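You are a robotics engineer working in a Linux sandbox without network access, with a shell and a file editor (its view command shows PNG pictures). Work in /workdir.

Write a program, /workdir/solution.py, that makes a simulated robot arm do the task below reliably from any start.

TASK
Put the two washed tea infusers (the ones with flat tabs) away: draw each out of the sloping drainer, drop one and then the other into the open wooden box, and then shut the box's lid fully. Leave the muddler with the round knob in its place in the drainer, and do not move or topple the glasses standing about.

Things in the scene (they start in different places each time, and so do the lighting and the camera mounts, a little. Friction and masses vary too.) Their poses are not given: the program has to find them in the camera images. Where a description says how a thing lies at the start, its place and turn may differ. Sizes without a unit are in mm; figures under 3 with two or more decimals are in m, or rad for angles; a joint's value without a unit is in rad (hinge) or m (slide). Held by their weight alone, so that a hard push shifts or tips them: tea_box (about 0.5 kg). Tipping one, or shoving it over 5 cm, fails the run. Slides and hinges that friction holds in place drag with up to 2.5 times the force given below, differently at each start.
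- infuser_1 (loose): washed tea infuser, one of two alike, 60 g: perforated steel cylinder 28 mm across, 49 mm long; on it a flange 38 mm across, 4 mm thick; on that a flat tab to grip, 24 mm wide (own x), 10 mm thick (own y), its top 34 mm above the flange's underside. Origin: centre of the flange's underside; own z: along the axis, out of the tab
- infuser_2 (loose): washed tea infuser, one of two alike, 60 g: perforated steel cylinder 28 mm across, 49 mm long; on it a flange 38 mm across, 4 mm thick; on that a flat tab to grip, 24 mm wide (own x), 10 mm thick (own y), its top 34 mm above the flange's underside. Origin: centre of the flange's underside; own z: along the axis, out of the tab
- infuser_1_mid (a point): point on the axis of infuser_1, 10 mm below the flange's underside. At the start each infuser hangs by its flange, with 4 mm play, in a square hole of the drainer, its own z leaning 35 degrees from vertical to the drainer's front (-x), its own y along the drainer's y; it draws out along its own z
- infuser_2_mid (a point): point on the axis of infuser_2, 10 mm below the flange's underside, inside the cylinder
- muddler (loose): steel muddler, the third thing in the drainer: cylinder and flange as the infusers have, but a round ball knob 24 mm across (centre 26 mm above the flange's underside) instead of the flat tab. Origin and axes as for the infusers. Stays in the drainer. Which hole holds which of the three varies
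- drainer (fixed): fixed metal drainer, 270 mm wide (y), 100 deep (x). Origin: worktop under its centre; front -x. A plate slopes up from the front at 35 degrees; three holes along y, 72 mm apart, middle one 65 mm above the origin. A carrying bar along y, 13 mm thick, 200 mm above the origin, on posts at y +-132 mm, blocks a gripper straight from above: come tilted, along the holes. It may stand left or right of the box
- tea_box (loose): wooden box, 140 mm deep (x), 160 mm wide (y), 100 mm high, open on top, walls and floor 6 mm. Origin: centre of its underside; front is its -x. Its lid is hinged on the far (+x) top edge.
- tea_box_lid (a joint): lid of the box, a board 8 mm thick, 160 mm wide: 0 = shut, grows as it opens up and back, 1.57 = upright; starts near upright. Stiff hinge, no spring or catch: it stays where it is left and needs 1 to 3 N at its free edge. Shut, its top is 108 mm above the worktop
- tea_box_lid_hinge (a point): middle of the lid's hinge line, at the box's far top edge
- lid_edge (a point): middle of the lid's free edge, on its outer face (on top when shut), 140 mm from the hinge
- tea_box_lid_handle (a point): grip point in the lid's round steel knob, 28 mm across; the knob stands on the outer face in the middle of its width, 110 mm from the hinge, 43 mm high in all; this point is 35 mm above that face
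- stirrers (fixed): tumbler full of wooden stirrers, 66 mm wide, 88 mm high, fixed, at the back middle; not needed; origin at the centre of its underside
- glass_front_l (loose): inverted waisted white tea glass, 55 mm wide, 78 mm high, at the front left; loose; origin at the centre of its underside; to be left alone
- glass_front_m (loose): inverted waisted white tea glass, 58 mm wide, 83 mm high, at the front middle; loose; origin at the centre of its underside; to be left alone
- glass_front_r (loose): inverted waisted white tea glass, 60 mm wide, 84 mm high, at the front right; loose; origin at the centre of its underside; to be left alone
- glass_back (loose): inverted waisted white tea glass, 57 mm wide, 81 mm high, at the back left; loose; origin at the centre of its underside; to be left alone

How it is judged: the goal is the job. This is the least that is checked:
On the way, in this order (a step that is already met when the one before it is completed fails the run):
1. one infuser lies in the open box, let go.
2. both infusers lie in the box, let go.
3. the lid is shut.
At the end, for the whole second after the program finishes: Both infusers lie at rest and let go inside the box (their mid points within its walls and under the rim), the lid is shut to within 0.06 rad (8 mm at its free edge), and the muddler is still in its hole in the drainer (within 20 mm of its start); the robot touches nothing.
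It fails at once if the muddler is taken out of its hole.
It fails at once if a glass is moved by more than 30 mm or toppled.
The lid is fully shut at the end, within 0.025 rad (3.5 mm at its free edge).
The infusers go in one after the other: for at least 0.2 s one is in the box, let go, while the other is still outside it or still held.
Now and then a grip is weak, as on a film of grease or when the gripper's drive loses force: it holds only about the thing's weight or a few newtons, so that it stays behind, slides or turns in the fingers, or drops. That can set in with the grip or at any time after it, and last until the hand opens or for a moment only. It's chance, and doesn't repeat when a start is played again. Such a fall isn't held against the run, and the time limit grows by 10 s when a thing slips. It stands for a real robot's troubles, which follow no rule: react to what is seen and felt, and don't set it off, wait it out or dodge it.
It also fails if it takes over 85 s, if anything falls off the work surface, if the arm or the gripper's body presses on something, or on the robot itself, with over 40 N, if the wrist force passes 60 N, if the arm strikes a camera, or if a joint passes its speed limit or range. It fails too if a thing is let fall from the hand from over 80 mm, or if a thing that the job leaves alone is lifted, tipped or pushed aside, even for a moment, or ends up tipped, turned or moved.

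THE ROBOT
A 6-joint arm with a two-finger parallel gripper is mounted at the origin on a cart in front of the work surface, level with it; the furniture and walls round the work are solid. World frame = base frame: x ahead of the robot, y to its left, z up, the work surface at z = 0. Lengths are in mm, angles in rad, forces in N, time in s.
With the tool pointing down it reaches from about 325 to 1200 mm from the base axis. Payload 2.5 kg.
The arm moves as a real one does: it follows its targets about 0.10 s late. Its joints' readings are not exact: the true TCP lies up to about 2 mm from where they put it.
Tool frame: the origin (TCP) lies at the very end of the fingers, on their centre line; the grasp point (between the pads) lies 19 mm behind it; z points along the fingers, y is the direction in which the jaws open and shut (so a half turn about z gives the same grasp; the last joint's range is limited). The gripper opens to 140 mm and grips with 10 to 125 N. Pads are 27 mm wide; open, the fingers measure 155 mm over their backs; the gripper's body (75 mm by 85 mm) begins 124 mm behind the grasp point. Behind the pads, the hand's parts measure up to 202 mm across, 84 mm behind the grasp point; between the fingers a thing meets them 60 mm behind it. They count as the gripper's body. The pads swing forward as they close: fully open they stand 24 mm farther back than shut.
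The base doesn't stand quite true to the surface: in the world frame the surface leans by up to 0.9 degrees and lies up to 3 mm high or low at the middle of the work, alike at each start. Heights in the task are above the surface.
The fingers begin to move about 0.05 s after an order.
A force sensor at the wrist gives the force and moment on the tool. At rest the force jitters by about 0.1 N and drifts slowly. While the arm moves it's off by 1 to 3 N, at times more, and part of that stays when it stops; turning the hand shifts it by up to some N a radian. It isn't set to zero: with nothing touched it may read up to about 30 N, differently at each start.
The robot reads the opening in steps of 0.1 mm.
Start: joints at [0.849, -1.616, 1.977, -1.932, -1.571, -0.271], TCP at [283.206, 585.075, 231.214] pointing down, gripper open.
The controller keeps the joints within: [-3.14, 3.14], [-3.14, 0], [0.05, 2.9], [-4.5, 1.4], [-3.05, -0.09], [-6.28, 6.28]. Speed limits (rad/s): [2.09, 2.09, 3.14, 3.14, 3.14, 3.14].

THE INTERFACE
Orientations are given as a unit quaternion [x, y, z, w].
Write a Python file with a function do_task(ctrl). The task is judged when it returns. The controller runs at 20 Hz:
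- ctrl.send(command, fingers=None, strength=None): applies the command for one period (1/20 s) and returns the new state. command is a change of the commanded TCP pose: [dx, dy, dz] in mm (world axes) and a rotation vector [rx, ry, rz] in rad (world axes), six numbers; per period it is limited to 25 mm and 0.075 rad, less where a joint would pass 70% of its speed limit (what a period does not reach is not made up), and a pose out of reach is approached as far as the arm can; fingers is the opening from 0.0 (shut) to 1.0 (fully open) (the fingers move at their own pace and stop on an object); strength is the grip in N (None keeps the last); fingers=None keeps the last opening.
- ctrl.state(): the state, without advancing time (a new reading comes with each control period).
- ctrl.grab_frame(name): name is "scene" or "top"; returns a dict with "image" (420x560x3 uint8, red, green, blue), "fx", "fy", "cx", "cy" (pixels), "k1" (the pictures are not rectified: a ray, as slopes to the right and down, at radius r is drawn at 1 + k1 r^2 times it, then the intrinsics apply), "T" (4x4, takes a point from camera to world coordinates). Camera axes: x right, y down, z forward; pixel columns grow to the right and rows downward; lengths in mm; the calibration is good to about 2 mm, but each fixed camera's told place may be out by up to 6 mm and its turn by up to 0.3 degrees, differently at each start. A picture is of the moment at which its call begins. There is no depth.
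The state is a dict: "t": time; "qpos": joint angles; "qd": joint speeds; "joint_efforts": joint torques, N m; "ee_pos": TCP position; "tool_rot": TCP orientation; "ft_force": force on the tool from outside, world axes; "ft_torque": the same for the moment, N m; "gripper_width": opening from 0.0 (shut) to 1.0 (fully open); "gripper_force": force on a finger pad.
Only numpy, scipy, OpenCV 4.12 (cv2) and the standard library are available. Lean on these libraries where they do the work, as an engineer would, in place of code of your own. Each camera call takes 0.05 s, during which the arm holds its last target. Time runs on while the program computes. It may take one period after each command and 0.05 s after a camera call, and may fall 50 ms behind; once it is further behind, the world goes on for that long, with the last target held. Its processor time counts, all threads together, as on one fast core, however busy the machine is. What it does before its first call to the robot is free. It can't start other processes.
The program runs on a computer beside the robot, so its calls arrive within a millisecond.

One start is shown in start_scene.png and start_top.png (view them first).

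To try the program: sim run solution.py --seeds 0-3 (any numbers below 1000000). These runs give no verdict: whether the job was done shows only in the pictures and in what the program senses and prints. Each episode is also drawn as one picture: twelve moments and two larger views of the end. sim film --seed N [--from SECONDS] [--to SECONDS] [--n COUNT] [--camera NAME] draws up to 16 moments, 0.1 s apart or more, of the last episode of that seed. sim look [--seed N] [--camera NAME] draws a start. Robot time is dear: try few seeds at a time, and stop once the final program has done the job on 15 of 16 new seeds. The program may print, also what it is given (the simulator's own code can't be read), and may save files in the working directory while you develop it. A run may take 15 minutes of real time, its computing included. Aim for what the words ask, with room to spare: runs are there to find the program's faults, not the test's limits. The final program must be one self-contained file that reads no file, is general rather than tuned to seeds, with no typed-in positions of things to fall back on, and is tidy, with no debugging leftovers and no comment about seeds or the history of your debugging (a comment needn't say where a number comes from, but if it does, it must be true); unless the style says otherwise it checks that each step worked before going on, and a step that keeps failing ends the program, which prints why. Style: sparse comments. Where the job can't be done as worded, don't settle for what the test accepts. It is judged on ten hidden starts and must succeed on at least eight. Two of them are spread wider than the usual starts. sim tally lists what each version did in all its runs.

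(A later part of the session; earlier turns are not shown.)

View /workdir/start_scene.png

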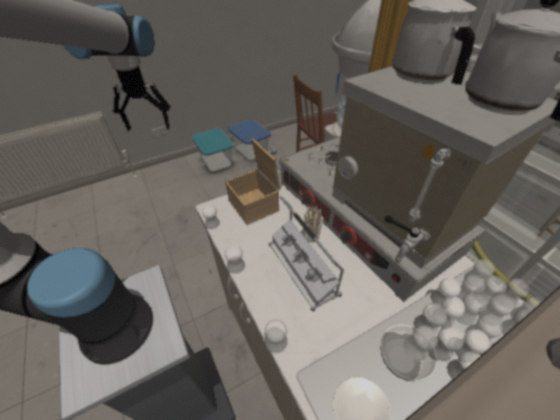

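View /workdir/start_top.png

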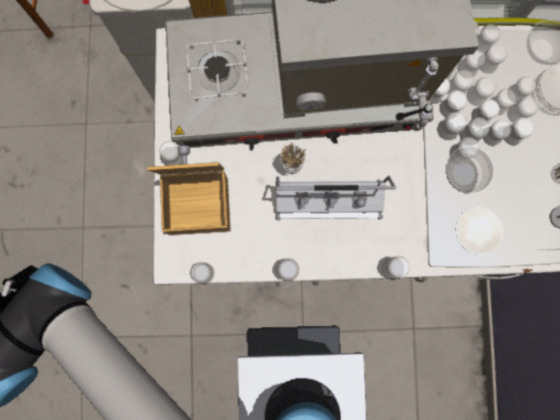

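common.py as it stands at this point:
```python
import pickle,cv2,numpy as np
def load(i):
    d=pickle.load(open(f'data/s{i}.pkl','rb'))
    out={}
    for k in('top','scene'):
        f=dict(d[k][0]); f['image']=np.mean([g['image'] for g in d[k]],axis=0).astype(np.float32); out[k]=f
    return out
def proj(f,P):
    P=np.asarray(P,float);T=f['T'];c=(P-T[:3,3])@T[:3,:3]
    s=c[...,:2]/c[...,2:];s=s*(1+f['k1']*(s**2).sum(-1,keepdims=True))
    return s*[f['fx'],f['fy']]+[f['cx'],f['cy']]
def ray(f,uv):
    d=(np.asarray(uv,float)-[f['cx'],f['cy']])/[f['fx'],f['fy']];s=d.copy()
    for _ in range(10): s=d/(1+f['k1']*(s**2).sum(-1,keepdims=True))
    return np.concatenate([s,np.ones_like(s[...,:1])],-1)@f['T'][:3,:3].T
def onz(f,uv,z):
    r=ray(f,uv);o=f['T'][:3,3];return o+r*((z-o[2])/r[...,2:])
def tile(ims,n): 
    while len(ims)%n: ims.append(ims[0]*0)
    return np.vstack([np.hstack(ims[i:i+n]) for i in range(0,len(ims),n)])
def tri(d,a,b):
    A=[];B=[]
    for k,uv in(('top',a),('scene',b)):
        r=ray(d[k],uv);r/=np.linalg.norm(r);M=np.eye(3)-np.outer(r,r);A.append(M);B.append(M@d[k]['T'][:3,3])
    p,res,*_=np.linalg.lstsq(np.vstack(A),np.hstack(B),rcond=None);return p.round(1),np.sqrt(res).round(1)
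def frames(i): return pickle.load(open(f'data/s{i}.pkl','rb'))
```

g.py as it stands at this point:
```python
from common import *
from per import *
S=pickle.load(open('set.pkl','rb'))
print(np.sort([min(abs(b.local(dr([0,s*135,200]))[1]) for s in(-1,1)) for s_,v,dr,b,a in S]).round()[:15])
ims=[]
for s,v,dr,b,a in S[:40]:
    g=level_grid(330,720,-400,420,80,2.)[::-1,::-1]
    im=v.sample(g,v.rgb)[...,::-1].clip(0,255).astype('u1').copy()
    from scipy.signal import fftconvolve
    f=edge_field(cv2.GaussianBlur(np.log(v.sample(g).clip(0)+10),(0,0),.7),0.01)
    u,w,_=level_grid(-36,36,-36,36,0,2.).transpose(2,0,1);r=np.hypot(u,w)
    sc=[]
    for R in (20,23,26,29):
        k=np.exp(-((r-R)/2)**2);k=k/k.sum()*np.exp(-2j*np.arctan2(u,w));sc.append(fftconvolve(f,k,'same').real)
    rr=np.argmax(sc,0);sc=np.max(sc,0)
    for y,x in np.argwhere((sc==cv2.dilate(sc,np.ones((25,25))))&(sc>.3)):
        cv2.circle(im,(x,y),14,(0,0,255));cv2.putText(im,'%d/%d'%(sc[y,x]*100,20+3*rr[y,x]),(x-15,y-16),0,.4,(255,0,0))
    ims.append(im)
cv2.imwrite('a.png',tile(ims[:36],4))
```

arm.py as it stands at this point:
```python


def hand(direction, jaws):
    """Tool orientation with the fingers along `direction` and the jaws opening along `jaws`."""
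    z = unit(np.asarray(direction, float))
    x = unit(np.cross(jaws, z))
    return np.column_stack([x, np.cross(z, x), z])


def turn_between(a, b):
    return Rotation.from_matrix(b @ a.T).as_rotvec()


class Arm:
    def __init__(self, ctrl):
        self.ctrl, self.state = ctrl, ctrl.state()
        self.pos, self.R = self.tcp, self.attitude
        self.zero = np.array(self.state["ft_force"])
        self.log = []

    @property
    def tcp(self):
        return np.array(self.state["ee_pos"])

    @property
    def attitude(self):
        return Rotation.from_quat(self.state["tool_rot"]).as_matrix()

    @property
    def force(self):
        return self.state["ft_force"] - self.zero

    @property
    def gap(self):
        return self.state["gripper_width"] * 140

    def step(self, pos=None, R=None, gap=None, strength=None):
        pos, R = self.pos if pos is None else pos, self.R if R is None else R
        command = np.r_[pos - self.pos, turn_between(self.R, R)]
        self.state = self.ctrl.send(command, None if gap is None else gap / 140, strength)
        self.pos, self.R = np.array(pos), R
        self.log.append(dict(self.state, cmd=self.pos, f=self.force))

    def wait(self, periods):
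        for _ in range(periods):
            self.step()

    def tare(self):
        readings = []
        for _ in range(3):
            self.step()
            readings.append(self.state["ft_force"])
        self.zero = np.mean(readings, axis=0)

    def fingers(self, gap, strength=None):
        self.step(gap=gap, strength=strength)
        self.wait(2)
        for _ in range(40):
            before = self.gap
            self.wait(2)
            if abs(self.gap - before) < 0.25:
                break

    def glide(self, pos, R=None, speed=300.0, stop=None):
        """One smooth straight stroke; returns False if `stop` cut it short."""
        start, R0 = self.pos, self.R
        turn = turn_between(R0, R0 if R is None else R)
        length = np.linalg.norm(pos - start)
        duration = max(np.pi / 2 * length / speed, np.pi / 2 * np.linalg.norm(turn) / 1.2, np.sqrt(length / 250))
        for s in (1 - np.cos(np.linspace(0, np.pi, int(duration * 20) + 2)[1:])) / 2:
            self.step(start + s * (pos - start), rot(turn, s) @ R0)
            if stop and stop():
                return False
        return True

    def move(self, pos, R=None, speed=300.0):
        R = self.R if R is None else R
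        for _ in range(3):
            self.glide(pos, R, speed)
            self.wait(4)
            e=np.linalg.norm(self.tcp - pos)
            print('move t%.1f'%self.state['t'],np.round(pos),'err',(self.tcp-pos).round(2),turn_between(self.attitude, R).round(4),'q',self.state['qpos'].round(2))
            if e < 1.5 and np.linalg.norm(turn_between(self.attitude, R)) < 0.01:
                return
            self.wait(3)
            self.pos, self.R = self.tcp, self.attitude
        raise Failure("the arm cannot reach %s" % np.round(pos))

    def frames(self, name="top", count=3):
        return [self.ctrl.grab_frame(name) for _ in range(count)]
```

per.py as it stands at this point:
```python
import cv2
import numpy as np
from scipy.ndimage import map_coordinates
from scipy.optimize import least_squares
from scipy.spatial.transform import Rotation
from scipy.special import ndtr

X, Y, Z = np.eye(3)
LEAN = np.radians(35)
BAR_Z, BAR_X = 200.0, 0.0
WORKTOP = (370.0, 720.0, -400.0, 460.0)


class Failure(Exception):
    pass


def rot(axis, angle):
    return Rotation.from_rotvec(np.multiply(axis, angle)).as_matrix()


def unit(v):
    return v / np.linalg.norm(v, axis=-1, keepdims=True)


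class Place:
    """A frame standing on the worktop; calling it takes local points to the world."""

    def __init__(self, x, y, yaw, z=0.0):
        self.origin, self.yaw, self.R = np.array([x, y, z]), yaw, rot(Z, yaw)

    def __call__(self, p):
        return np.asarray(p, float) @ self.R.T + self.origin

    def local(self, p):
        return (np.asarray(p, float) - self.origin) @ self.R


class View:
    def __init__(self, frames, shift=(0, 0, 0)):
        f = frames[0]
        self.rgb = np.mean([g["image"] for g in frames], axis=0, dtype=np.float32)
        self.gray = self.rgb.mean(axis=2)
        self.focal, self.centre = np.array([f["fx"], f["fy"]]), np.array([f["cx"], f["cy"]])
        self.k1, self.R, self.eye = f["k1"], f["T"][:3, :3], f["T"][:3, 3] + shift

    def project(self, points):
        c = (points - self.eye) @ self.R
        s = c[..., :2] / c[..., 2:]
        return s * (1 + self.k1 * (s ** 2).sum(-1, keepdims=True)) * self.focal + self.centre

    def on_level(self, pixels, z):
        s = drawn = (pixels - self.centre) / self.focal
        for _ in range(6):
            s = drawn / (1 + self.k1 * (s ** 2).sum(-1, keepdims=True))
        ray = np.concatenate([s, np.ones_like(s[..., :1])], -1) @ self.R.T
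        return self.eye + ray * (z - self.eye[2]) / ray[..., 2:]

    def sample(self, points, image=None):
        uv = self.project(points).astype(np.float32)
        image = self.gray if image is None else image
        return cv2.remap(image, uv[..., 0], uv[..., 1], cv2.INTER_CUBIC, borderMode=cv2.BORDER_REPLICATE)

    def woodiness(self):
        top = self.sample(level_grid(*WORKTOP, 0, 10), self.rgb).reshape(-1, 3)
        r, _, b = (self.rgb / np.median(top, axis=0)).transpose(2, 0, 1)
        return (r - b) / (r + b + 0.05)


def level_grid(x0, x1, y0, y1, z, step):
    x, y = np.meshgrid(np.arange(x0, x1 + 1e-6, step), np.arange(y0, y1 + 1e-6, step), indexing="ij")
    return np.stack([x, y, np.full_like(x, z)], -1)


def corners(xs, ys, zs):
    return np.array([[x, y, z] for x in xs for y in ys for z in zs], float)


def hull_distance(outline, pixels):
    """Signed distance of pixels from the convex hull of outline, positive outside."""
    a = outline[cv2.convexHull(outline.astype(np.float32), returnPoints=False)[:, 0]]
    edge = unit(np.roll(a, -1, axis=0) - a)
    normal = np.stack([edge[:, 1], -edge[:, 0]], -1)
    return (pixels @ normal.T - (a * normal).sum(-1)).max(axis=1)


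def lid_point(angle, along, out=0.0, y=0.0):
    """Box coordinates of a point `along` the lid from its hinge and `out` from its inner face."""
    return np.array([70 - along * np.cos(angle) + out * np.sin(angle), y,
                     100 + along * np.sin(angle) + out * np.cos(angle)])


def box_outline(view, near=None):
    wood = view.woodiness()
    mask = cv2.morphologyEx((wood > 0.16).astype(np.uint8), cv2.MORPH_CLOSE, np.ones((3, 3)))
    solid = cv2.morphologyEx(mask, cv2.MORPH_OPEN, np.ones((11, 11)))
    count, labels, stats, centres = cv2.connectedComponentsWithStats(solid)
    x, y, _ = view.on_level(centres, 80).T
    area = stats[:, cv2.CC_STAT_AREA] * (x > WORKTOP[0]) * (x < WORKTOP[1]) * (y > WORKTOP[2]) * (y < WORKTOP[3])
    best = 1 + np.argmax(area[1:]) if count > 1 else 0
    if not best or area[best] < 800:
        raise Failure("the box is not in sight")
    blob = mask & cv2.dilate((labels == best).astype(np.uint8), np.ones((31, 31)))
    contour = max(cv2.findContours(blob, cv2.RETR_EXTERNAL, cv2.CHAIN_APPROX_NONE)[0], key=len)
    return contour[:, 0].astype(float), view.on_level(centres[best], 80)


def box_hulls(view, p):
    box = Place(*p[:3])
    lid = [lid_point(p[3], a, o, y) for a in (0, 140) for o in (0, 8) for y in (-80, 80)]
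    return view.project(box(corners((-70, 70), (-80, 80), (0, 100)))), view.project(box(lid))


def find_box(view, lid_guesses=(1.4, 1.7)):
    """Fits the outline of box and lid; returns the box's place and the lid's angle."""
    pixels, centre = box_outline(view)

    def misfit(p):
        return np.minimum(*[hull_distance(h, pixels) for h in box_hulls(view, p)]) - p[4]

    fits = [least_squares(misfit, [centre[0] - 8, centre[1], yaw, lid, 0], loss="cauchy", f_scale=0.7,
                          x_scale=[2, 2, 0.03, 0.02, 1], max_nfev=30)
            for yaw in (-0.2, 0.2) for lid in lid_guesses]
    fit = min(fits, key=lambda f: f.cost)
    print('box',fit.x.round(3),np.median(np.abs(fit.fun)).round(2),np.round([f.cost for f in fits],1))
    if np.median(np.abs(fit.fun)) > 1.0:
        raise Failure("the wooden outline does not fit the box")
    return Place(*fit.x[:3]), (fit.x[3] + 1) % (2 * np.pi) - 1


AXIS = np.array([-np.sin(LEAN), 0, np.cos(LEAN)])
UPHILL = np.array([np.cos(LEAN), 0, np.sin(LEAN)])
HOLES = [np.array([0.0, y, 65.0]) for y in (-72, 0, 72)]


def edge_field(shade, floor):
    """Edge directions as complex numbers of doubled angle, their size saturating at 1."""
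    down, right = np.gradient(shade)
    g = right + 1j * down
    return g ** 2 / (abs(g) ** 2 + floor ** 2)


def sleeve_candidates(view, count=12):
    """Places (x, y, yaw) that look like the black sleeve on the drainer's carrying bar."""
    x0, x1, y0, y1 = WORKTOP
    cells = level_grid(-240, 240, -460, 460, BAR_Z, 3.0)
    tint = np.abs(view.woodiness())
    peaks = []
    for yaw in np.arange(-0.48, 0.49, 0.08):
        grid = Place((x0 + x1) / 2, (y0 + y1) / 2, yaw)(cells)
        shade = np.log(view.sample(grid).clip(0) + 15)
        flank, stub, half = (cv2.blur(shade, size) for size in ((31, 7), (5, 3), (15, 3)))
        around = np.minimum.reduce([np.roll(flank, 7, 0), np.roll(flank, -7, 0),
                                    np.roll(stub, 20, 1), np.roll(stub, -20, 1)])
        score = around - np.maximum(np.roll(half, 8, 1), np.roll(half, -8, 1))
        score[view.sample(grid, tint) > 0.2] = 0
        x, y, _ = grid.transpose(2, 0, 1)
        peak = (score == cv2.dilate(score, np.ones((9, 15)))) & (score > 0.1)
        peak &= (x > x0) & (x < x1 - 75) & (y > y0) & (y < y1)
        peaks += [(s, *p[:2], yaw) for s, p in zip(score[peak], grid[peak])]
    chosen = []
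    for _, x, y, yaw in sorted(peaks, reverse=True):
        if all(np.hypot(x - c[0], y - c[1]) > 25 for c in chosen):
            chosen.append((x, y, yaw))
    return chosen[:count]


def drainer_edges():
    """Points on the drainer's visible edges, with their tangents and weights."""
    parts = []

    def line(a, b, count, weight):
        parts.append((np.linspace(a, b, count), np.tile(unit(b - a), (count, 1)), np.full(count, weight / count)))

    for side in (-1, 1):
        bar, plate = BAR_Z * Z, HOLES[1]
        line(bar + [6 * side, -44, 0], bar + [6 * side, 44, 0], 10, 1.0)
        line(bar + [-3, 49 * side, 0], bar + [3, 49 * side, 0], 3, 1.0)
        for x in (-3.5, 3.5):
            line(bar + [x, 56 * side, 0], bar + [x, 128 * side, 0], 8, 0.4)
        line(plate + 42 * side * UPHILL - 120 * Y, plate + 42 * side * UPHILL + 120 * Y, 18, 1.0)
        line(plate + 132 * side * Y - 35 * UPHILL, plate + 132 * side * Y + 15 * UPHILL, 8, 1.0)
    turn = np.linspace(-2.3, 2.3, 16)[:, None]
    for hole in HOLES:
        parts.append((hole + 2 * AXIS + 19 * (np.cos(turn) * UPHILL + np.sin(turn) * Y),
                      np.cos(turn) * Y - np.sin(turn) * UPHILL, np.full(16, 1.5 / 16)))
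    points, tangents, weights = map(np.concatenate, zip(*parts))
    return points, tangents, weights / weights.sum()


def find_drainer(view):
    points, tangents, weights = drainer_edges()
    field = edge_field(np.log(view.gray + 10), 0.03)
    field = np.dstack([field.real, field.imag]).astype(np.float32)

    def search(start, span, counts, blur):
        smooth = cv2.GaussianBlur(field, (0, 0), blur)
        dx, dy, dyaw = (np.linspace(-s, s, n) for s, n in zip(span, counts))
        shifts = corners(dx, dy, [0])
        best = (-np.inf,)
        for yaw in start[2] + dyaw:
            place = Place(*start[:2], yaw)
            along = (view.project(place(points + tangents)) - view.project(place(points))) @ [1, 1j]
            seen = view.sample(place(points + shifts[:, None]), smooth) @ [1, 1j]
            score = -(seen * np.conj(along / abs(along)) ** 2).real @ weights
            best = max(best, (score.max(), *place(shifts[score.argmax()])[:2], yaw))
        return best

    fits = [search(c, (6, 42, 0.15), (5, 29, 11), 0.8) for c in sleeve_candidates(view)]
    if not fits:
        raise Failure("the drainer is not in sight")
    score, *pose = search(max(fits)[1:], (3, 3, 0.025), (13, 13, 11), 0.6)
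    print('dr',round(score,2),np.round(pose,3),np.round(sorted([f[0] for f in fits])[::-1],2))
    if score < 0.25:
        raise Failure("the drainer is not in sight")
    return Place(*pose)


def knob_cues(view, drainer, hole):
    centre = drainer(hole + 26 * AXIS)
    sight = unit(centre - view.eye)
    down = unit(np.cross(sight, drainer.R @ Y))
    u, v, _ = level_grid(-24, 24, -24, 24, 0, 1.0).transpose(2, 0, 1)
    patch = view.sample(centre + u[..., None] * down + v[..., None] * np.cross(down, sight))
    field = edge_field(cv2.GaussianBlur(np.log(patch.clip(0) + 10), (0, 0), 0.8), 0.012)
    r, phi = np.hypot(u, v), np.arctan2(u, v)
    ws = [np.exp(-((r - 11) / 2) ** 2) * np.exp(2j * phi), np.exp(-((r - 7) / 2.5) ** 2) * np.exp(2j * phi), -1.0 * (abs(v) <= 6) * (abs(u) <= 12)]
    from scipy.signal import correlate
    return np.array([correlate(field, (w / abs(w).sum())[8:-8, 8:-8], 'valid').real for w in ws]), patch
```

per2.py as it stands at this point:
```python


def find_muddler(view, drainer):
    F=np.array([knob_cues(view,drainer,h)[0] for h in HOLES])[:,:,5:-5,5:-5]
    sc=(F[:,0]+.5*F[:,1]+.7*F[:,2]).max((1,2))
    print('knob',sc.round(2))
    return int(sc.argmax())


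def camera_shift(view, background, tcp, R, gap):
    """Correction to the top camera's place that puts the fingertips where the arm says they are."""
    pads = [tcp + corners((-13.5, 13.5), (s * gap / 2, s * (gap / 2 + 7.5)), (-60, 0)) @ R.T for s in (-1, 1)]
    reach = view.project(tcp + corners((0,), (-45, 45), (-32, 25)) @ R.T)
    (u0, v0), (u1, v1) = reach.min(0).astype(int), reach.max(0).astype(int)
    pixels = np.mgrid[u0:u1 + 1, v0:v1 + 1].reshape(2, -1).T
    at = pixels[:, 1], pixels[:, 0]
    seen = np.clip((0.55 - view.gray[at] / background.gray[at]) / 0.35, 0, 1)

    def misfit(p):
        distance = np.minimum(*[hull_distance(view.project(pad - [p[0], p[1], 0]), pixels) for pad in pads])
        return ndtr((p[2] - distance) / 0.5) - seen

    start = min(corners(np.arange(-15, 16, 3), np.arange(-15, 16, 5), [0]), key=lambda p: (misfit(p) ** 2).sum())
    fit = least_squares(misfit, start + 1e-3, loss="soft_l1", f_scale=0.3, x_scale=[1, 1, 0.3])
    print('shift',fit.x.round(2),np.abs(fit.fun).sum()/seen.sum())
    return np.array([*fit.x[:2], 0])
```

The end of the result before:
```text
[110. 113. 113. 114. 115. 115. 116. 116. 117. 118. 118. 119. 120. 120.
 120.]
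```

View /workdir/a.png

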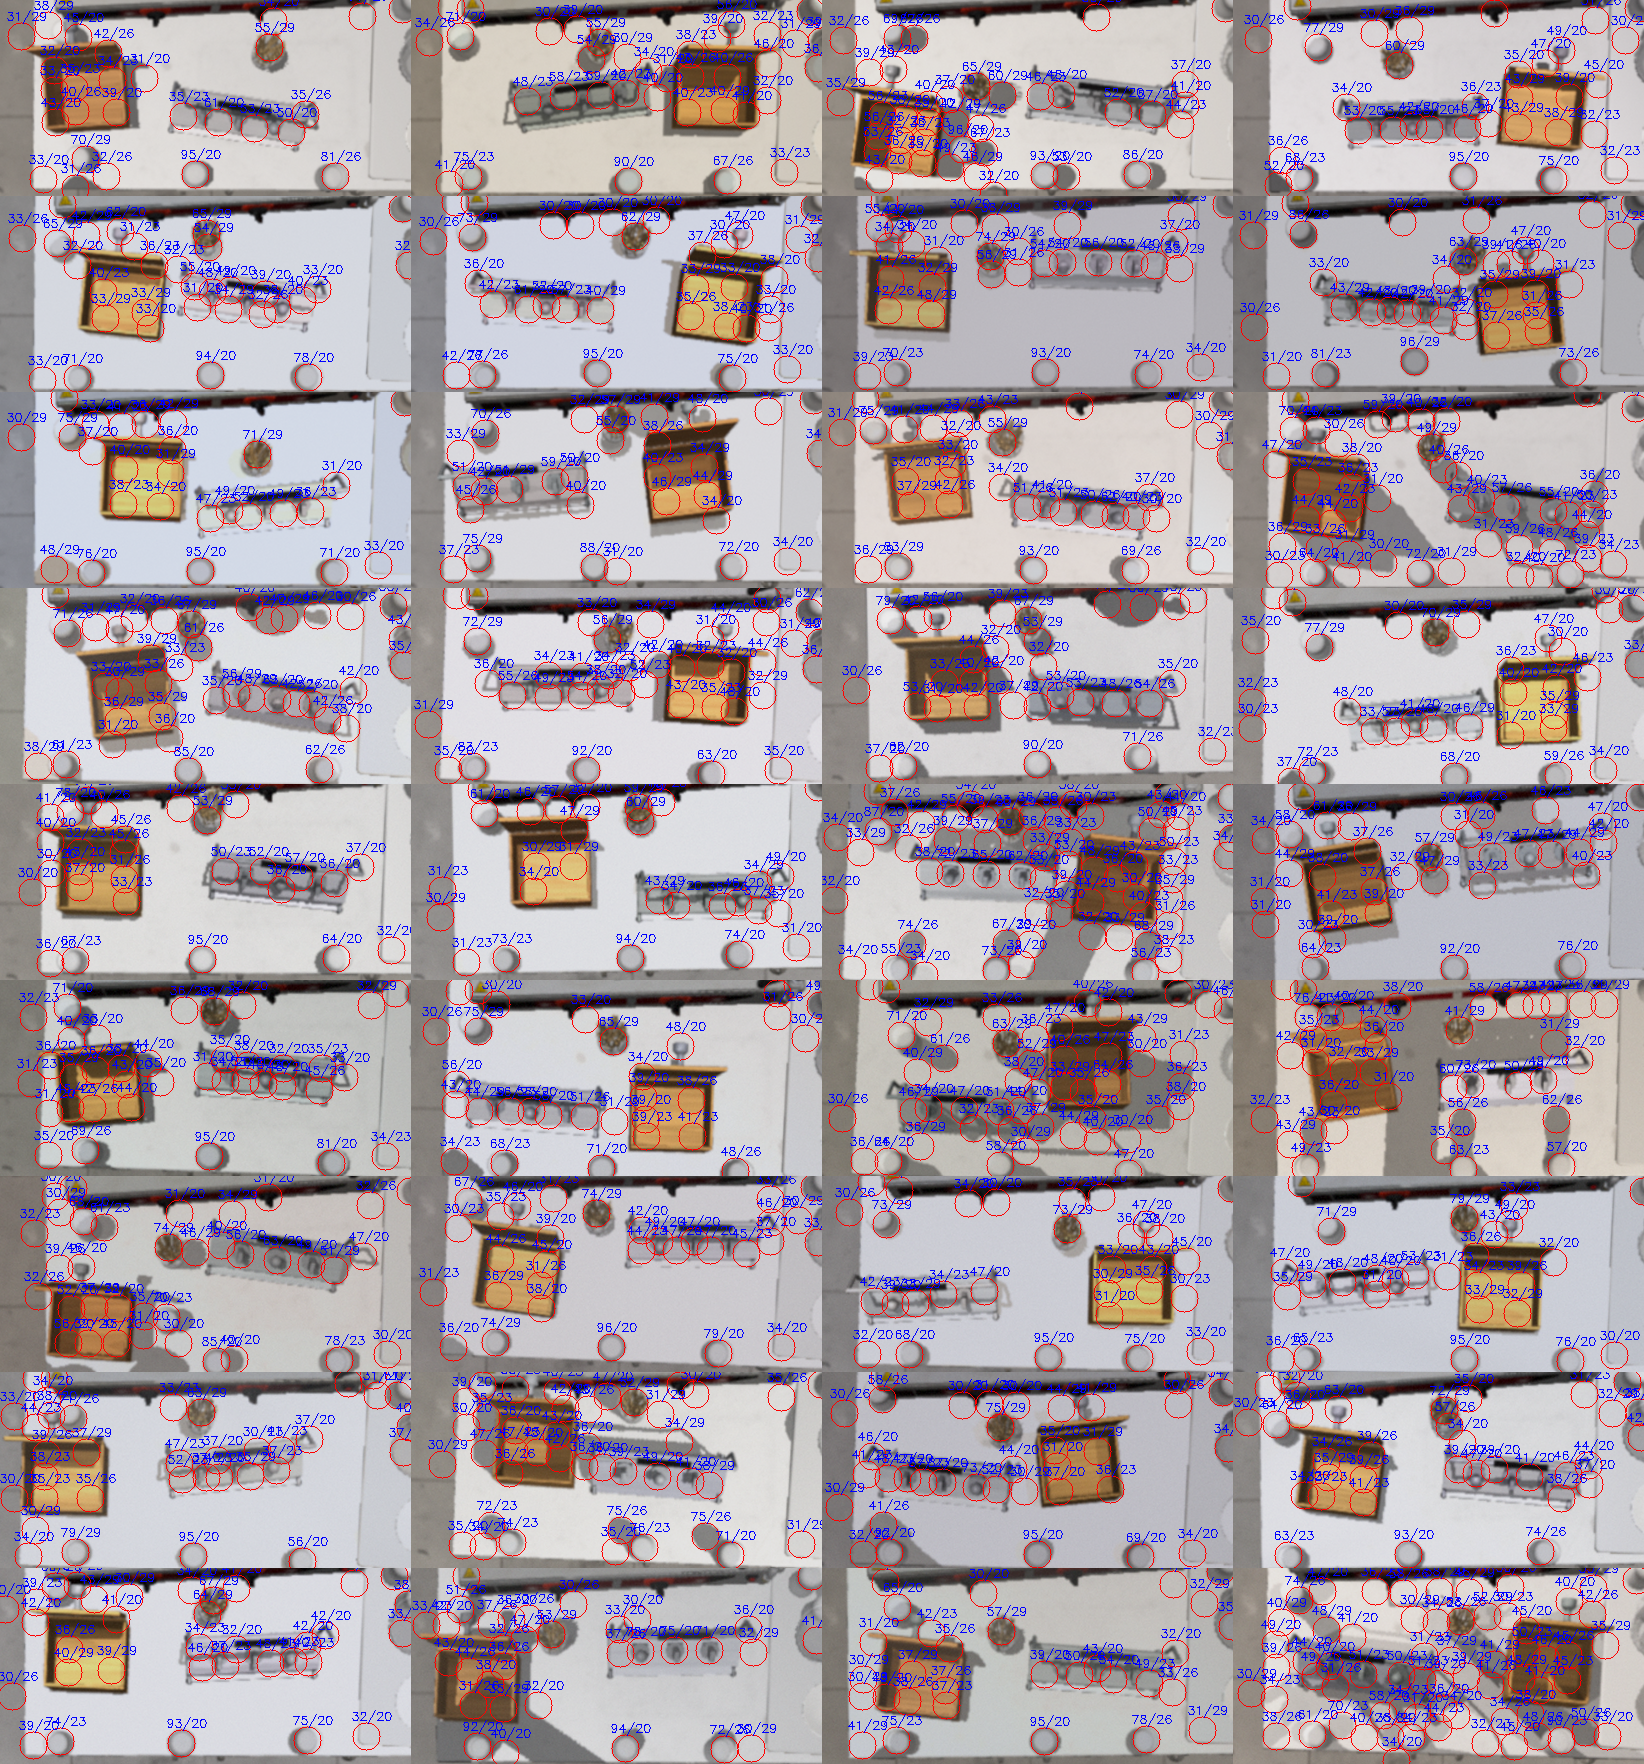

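```bash
cd /workdir; cat > p1.py <<'E'
"""Puts the two tea infusers from the drainer into the wooden box and shuts its lid."""
import itertools

import cv2
import numpy as np
from scipy.optimize import least_squares
from scipy.signal import correlate
from scipy.spatial.transform import Rotation
from scipy.special import ndtr

X, Y, Z = np.eye(3)
WORKTOP = (350.0, 720.0, -400.0, 460.0)  # x and y range that is searched

# Drainer, in its own frame
LEAN = np.radians(35)
AXIS = np.array([-np.sin(LEAN), 0, np.cos(LEAN)])
UPHILL = np.array([np.cos(LEAN), 0, np.sin(LEAN)])
HOLES = [np.array([0.0, y, 65.0]) for y in (-72, 0, 72)]
BAR_Z = 200.0

GRIP_TILT = np.radians(25)  # clears the bar, yet keeps the wrist away from the robot's base
PARK = np.array([265.0, 330.0, 290.0])  # the arm hides none of the work from here


class Failure(Exception):
    pass


# ---------------------------------------------------------------- geometry

def rot(axis, angle):
    return Rotation.from_rotvec(np.multiply(axis, angle)).as_matrix()


def turn_between(a, b):
    return Rotation.from_matrix(b @ a.T).as_rotvec()


def unit(v):
    return v / np.linalg.norm(v, axis=-1, keepdims=True)


def lattice(xs, ys, zs):
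    return np.array(list(itertools.product(xs, ys, zs)), float)


def level_grid(x0, x1, y0, y1, z, step):
    x, y = np.meshgrid(np.arange(x0, x1 + 1e-6, step), np.arange(y0, y1 + 1e-6, step), indexing="ij")
    return np.stack([x, y, np.full_like(x, z)], -1)


def hand(direction, jaws):
    """Tool orientation with the fingers along `direction` and the jaws opening along `jaws`."""
    z = unit(np.asarray(direction, float))
    x = unit(np.cross(jaws, z))
    return np.column_stack([x, np.cross(z, x), z])


def lid_point(angle, along, out=0.0, y=0.0):
    """Box coordinates of a point `along` the lid from its hinge and `out` from its inner face."""
    return np.array([70 - along * np.cos(angle) + out * np.sin(angle), y,
                     100 + along * np.sin(angle) + out * np.cos(angle)])


class Place:
    """A frame standing on the worktop; calling it takes local points to the world."""

    def __init__(self, x, y, yaw):
        self.origin, self.R = np.array([x, y, 0.0]), rot(Z, yaw)

    def __call__(self, points):
        return np.asarray(points, float) @ self.R.T + self.origin

    def local(self, points):
        return (np.asarray(points, float) - self.origin) @ self.R

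    def covers(self, points, half_x, half_y):
        return (abs(self.local(points)[..., :2]) < [half_x, half_y]).all(-1)

    def tilted(self, tilt, jaws=-Y):
        return self.R @ hand([np.sin(tilt), 0, -np.cos(tilt)], jaws)


# ---------------------------------------------------------------- vision

class View:
    """The mean of several frames from one camera, whose place is corrected by `shift`."""

    def __init__(self, frames, shift=(0, 0, 0)):
        f = frames[0]
        self.rgb = np.mean([g["image"] for g in frames], axis=0, dtype=np.float32)
        self.gray = self.rgb.mean(axis=2)
        self.focal, self.centre = np.array([f["fx"], f["fy"]]), np.array([f["cx"], f["cy"]])
        self.k1, self.R, self.eye = f["k1"], f["T"][:3, :3], f["T"][:3, 3] + shift

    def project(self, points):
        c = (points - self.eye) @ self.R
        s = c[..., :2] / c[..., 2:]
        return s * (1 + self.k1 * (s ** 2).sum(-1, keepdims=True)) * self.focal + self.centre

    def on_level(self, pixels, z):
        s = drawn = (pixels - self.centre) / self.focal
        for _ in range(6):
            s = drawn / (1 + self.k1 * (s ** 2).sum(-1, keepdims=True))
        ray = np.concatenate([s, np.ones_like(s[..., :1])], -1) @ self.R.T
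        return self.eye + ray * (z - self.eye[2]) / ray[..., 2:]

    def sample(self, points, image=None):
        uv = self.project(points).astype(np.float32)
        image = self.gray if image is None else image
        return cv2.remap(image, uv[..., 0], uv[..., 1], cv2.INTER_CUBIC, borderMode=cv2.BORDER_REPLICATE)

    def woodiness(self):
        white = np.median(self.sample(level_grid(*WORKTOP, 0, 10), self.rgb), axis=(0, 1))
        r, _, b = (self.rgb / white).transpose(2, 0, 1)
        return (r - b) / (r + b + 0.05)


def on_worktop(points):
    x, y = points[..., 0], points[..., 1]
    return (x > WORKTOP[0]) & (x < WORKTOP[1]) & (y > WORKTOP[2]) & (y < WORKTOP[3])


def edge_field(gray, blur, floor):
    """Edge normals as complex numbers of doubled angle, their size saturating at 1."""
    shade = np.log(gray.clip(0) + 10)
    down, right = np.gradient(cv2.GaussianBlur(shade, (0, 0), blur) if blur else shade)
    g = right + 1j * down
    return g ** 2 / (abs(g) ** 2 + floor ** 2)


def ring_kernel(half, step, radius, width):
    u, v, _ = level_grid(-half, half, -half, half, 0, step).transpose(2, 0, 1)
    weight = np.exp(-((np.hypot(u, v) - radius) / width) ** 2)
    return weight / weight.sum() * np.exp(2j * np.arctan2(u, v))


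def hull_distance(outline, pixels):
    """Signed distance of pixels from the convex hull of `outline`, positive outside."""
    hull = outline[cv2.convexHull(outline.astype(np.float32), returnPoints=False)[:, 0]]
    edge = unit(np.roll(hull, -1, axis=0) - hull)
    normal = np.stack([edge[:, 1], -edge[:, 0]], -1)
    return (pixels @ normal.T - (hull * normal).sum(-1)).max(axis=1)


def camera_shift(view, background, tcp, R, gap):
    """Correction to the top camera's place that puts the fingertips where the arm says they are."""
    pads = [tcp + lattice((-13.5, 13.5), (s * gap / 2, s * (gap / 2 + 7.5)), (-60, 0)) @ R.T for s in (-1, 1)]
    window = view.project(tcp + lattice((0,), (-45, 45), (-32, 28)) @ R.T).astype(int)
    (u0, v0), (u1, v1) = window.min(0), window.max(0)
    pixels = np.mgrid[u0:u1 + 1, v0:v1 + 1].reshape(2, -1).T
    at = pixels[:, 1], pixels[:, 0]
    seen = np.clip((0.55 - view.gray[at] / (background.gray[at] + 1)) / 0.35, 0, 1)
    seen *= seen > 0.3

    def misfit(p):
        distance = np.minimum(*[hull_distance(view.project(pad - [p[0], p[1], 0]), pixels) for pad in pads])
        return ndtr((p[2] - distance) / 0.5) - seen

    start = min(lattice(np.arange(-15, 16, 3), np.arange(-15, 16, 5), [-0.5]), key=lambda p: (misfit(p) ** 2).sum())
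    fit = least_squares(misfit, start + 0.01, loss="soft_l1", f_scale=0.3, x_scale=[1, 1, 0.3])
    print('shift',fit.x.round(2),np.abs(fit.fun).sum()/seen.sum())#DBG
    if abs(fit.fun).sum() > 0.5 * seen.sum() or abs(fit.x[:2]).max() > 20:
        return None
    return np.array([*fit.x[:2], 0])


def find_box(view, lid_guesses=(1.35, 1.65)):
    """Fits the wooden outline; returns the box's place and the lid's angle."""
    mask = cv2.morphologyEx((view.woodiness() > 0.16).astype(np.uint8), cv2.MORPH_CLOSE, np.ones((3, 3)))
    solid = np.zeros_like(mask)
    contours = cv2.findContours(mask, cv2.RETR_EXTERNAL, cv2.CHAIN_APPROX_NONE)[0]
    cv2.drawContours(solid, contours, -1, 1, cv2.FILLED)
    _, labels, stats, centres = cv2.connectedComponentsWithStats(cv2.morphologyEx(solid, cv2.MORPH_OPEN, np.ones((11, 11))))
    centres = view.on_level(centres, 80)
    area = stats[:, cv2.CC_STAT_AREA] * on_worktop(centres)
    area[0] = 0
    best = area.argmax()
    if area[best] < 800:
        raise Failure("the box is not in sight")
    blob = solid & cv2.dilate((labels == best).astype(np.uint8), np.ones((31, 31)))
    pixels = max(cv2.findContours(blob, cv2.RETR_EXTERNAL, cv2.CHAIN_APPROX_NONE)[0], key=len)[:, 0]
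    body = lattice((-70, 70), (-80, 80), (0, 100))

    def misfit(p):
        box = Place(*p[:3])
        lid = [lid_point(p[3], *c) for c in lattice((0, 140), (0, 8), (-80, 80))]
        return np.minimum(*[hull_distance(view.project(box(part)), pixels) for part in (body, lid)]) - p[4]

    fits = [least_squares(misfit, [centres[best, 0] - 8, centres[best, 1], yaw, lid, -1], loss="cauchy", f_scale=0.7,
                          x_scale=[2, 2, 0.03, 0.02, 1], max_nfev=25)
            for yaw, lid in zip((-0.15, 0.15), lid_guesses)]
    fit = min(fits, key=lambda f: f.cost)
    print('box',fit.x.round(3),np.median(np.abs(fit.fun)).round(2),np.round([f.cost for f in fits],1))#DBG
    if np.median(abs(fit.fun)) > 1.0:
        raise Failure("the wooden outline does not fit the box")
    return Place(*fit.x[:3]), (fit.x[3] + 1) % (2 * np.pi) - 1


def sleeve_candidates(view):
    """Places (x, y, yaw) that look like the black sleeve on the drainer's carrying bar."""
    cells = level_grid(-240, 240, -460, 460, BAR_Z, 3.0)
    tint = abs(view.woodiness())
    peaks = []
    for yaw in np.arange(-0.48, 0.49, 0.08):
        grid = Place(np.mean(WORKTOP[:2]), np.mean(WORKTOP[2:]), yaw)(cells)
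        shade = np.log(view.sample(grid).clip(0) + 15)
        flank, stub, half = (cv2.blur(shade, size) for size in ((31, 7), (5, 3), (15, 3)))
        around = np.minimum.reduce([np.roll(flank, 7, 0), np.roll(flank, -7, 0),
                                    np.roll(stub, 20, 1), np.roll(stub, -20, 1)])
        score = around - np.maximum(np.roll(half, 8, 1), np.roll(half, -8, 1))
        score[view.sample(grid, tint) > 0.2] = 0
        peak = (score == cv2.dilate(score, np.ones((9, 15)))) & (score > 0.1)
        peak &= on_worktop(grid) & on_worktop(grid + 70 * X)
        peaks += [(s, *p[:2], yaw) for s, p in zip(score[peak], grid[peak])]
    chosen = []
    for _, x, y, yaw in sorted(peaks, reverse=True):
        if all(np.hypot(x - c[0], y - c[1]) > 25 for c in chosen):
            chosen.append((x, y, yaw))
    return chosen[:12]


def drainer_edges():
    """Points on the edges of bar, sleeve, plate and flanges, with their tangents and weights."""
    parts = []

    def line(a, b, count, weight):
        parts.append((np.linspace(a, b, count), np.tile(unit(b - a), (count, 1)), np.full(count, weight / count)))

    bar, plate = BAR_Z * Z, HOLES[1]
    for side in (-1, 1):
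        line(bar + [6 * side, -44, 0], bar + [6 * side, 44, 0], 10, 1.0)
        line(bar + [-3, 49 * side, 0], bar + [3, 49 * side, 0], 3, 1.0)
        for x in (-3.5, 3.5):
            line(bar + [x, 56 * side, 0], bar + [x, 128 * side, 0], 8, 0.4)
        line(plate + 42 * side * UPHILL - 120 * Y, plate + 42 * side * UPHILL + 120 * Y, 18, 1.0)
        line(plate + 132 * side * Y - 35 * UPHILL, plate + 132 * side * Y + 15 * UPHILL, 8, 1.0)
    turn = np.linspace(-2.3, 2.3, 16)[:, None]
    for hole in HOLES:
        parts.append((hole + 2 * AXIS + 19 * (np.cos(turn) * UPHILL + np.sin(turn) * Y),
                      np.cos(turn) * Y - np.sin(turn) * UPHILL, np.full(16, 1.5 / 16)))
    points, tangents, weights = map(np.concatenate, zip(*parts))
    return points, tangents, weights / weights.sum()


def find_drainer(view):
    points, tangents, weights = drainer_edges()
    field = edge_field(view.gray, 0, 0.03)
    field = np.dstack([field.real, field.imag]).astype(np.float32)

    def search(start, span, counts, image):
        dx, dy, dyaw = (np.linspace(-s, s, n) for s, n in zip(span, counts))
        shifts = lattice(dx, dy, [0])
        best = (-np.inf,)
        for yaw in start[2] + dyaw:
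            place = Place(*start[:2], yaw)
            along = (view.project(place(points + tangents)) - view.project(place(points))) @ [1, 1j]
            seen = view.sample(place(points + shifts[:, None]), image) @ [1, 1j]
            score = -(seen * np.conj(along / abs(along)) ** 2).real @ weights
            best = max(best, (score.max(), *place(shifts[score.argmax()])[:2], yaw))
        return best

    coarse, fine = (cv2.GaussianBlur(field, (0, 0), blur) for blur in (0.8, 0.6))
    fits = [search(c, (6, 42, 0.15), (5, 29, 11), coarse) for c in sleeve_candidates(view)]
    if not fits or max(fits)[0] < 0.25:
        raise Failure("the drainer is not in sight")
    print('dr',np.round(search(max(fits)[1:], (3, 3, 0.025), (13, 13, 11), fine),3),np.round(sorted([f[0] for f in fits])[::-1][:3],2))#DBG
    return Place(*search(max(fits)[1:], (3, 3, 0.025), (13, 13, 11), fine)[1:])


def knob_score(view, drainer, hole):
    """High where the edges above a hole curve round a ball, low where they run along a flat tab."""
    centre = drainer(hole + 26 * AXIS)
    sight = unit(centre - view.eye)
    down = unit(np.cross(sight, drainer.R @ Y))
    cells = level_grid(-19, 19, -19, 19, 0, 1.0)
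    field = edge_field(view.sample(centre + cells @ [down, np.cross(down, sight), sight]), 0.8, 0.012)
    tab = np.zeros((33, 33))
    tab[4:-4, 10:-10] = 1
    kernel = ring_kernel(16, 1, 11, 2) + 0.5 * ring_kernel(16, 1, 7, 2.5) - 0.7 * tab / tab.sum()
    return correlate(field, kernel, "valid").real.max()


def find_glassware(view, box, drainer):
    """Places of the glasses and the tumbler, each seen as a ring at its foot and one at its top."""
    score = 0
    for z, radii in ((0, (28, 32)), (80, (21, 25, 30))):
        grid = level_grid(WORKTOP[0] - 50, *WORKTOP[1:], z, 2.5)
        field = edge_field(view.sample(grid), 0.6, 0.01)
        score += np.max([correlate(field, ring_kernel(40, 2.5, r, 2.5), "same").real for r in radii], axis=0) / 2
    score[box.covers(grid, 90, 100) | drainer.covers(grid, 65, 150) | ~on_worktop(grid)] = 0
    peak = (score == cv2.dilate(score, np.ones((31, 31)))) & (score > 0.35)
    return grid[peak][np.argsort(-score[peak])[:6]] * [1, 1, 0]
E
cat > g.py <<'E'
from common import *
import per
S=pickle.load(open('set.pkl','rb'))
import p1
from p1 import *
ims=[]
for s,v,dr,b,a in S[:40]:
    v.__class__=View;dr.__class__=b.__class__=Place
    g=level_grid(330,720,-400,420,80,2.)[::-1,::-1]
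    im=v.sample(g,v.rgb)[...,::-1].clip(0,255).astype('u1').copy()
    for k,p in enumerate(find_glassware(v,b,dr)):
        x,y=int((420-p[1])/2),int((720-p[0])/2)
        cv2.circle(im,(x,y),15,(0,0,255));cv2.putText(im,'%d'%k,(x-15,y-16),0,.4,(255,0,0))
    ims.append(im)
cv2.imwrite('a.png',tile(ims[:36],4))
lab=pickle.load(open('lab0.pkl','rb'));lab[167]=1
D=[]
for s,v,dr,b,a in S:
    if s in(116,158):continue
    D.append((s,np.array([per.knob_cues(v,dr,h)[0] for h in HOLES]),lab[s]))
for win in(1,2,3,4):
  for w1,w2,w3 in((1,.5,.7),(1,0,.7),(1,.5,1.2),(1,1,1.5),(1,.5,.3),(.5,1,1),(0,1,1),(0,0,1),(1,0,1.5)):
    m=[]
    for s,F,k in D:
        F=F[:,:,8-win:9+win,8-win:9+win];sc=(w1*F[:,0]+w2*F[:,1]+w3*F[:,2]).max((1,2))
        m.append((sc[k]-np.delete(sc,k).max(),s))
    m.sort();med=m[len(m)//2][0];print(win,w1,w2,w3,[(round(float(a/med),2),s) for a,s in m[:5]])
E
python3 g.py
```

View /workdir/a.png

```text
1 1 0.5 0.7 [(-0.21, 167), (-0.0, 207), (0.09, 106), (0.17, 184), (0.21, 209)]
1 1 0 0.7 [(-0.13, 167), (0.15, 207), (0.17, 106), (0.26, 184), (0.31, 157)]
1 1 0.5 1.2 [(-0.24, 167), (0.16, 106), (0.21, 207), (0.33, 184), (0.4, 209)]
1 1 1 1.5 [(-0.32, 167), (0.16, 106), (0.16, 207), (0.28, 209), (0.33, 184)]
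1 1 0.5 0.3 [(-0.27, 207), (-0.17, 167), (-0.04, 209), (-0.02, 184), (-0.01, 106)]
1 0.5 1 1 [(-0.39, 167), (0.09, 207), (0.15, 106), (0.16, 209), (0.33, 184)]
1 0 1 1 [(-0.42, 167), (0.19, 207), (0.19, 198), (0.21, 106), (0.26, 209)]
1 0 0 1 [(-0.31, 167), (-0.21, 206), (0.24, 120), (0.26, 157), (0.29, 117)]
1 1 0 1.5 [(-0.21, 167), (0.17, 206), (0.28, 106), (0.29, 157), (0.47, 207)]
2 1 0.5 0.7 [(-0.18, 167), (0.06, 106), (0.19, 209), (0.25, 184), (0.27, 207)]
2 1 0 0.7 [(-0.07, 167), (0.03, 106), (0.26, 184), (0.34, 206), (0.35, 157)]
2 1 0.5 1.2 [(-0.23, 167), (0.11, 106), (0.38, 206), (0.38, 184), (0.39, 209)]
2 1 1 1.5 [(-0.31, 167), (0.12, 106), (0.23, 209), (0.35, 207), (0.39, 184)]
2 1 0.5 0.3 [(-0.13, 167), (-0.05, 209), (0.01, 106), (0.03, 207), (0.08, 184)]
2 0.5 1 1 [(-0.38, 167), (0.14, 106), (0.17, 209), (0.22, 207), (0.39, 156)]
2 0 1 1 [(-0.38, 167), (0.19, 106), (0.24, 209), (0.25, 207), (0.33, 156)]
2 0 0 1 [(-0.27, 167), (-0.18, 206), (0.12, 120), (0.17, 157), (0.37, 124)]
2 1 0 1.5 [(-0.18, 167), (0.16, 106), (0.17, 206), (0.29, 157), (0.44, 201)]
3 1 0.5 0.7 [(-0.2, 167), (0.11, 106), (0.27, 209), (0.41, 206), (0.42, 184)]
3 1 0 0.7 [(-0.01, 167), (0.08, 106), (0.3, 206), (0.35, 201), (0.38, 157)]
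3 1 0.5 1.2 [(-0.26, 167), (0.16, 106), (0.33, 206), (0.48, 209), (0.52, 156)]
3 1 1 1.5 [(-0.34, 167), (0.16, 106), (0.28, 209), (0.34, 206), (0.46, 156)]
3 1 0.5 0.3 [(-0.12, 167), (0.03, 209), (0.06, 106), (0.24, 6), (0.29, 184)]
3 0.5 1 1 [(-0.38, 167), (0.16, 106), (0.25, 209), (0.38, 206), (0.38, 207)]
3 0 1 1 [(-0.39, 167), (0.2, 106), (0.31, 209), (0.35, 207), (0.35, 206)]
3 0 0 1 [(-0.3, 167), (-0.12, 120), (-0.11, 206), (0.06, 157), (0.19, 124)]
3 1 0 1.5 [(-0.15, 167), (0.17, 206), (0.21, 106), (0.26, 157), (0.35, 194)]
4 1 0.5 0.7 [(-0.22, 167), (0.22, 106), (0.3, 206), (0.38, 209), (0.54, 200)]
4 1 0 0.7 [(-0.03, 167), (0.23, 206), (0.24, 106), (0.38, 177), (0.41, 201)]
4 1 0.5 1.2 [(-0.3, 167), (0.25, 206), (0.26, 106), (0.51, 200), (0.52, 120)]
4 1 1 1.5 [(-0.36, 167), (0.23, 106), (0.27, 206), (0.38, 209), (0.47, 200)]
4 1 0.5 0.3 [(-0.13, 167), (0.13, 209), (0.18, 106), (0.34, 6), (0.37, 100)]
4 0.5 1 1 [(-0.36, 167), (0.21, 106), (0.28, 209), (0.31, 206), (0.45, 200)]
4 0 1 1 [(-0.31, 167), (0.21, 106), (0.3, 206), (0.33, 209), (0.41, 200)]
4 0 0 1 [(-0.36, 167), (-0.29, 120), (-0.07, 206), (-0.01, 157), (0.07, 194)]
4 1 0 1.5 [(-0.23, 167), (0.16, 206), (0.18, 120), (0.26, 157), (0.3, 194)]
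```

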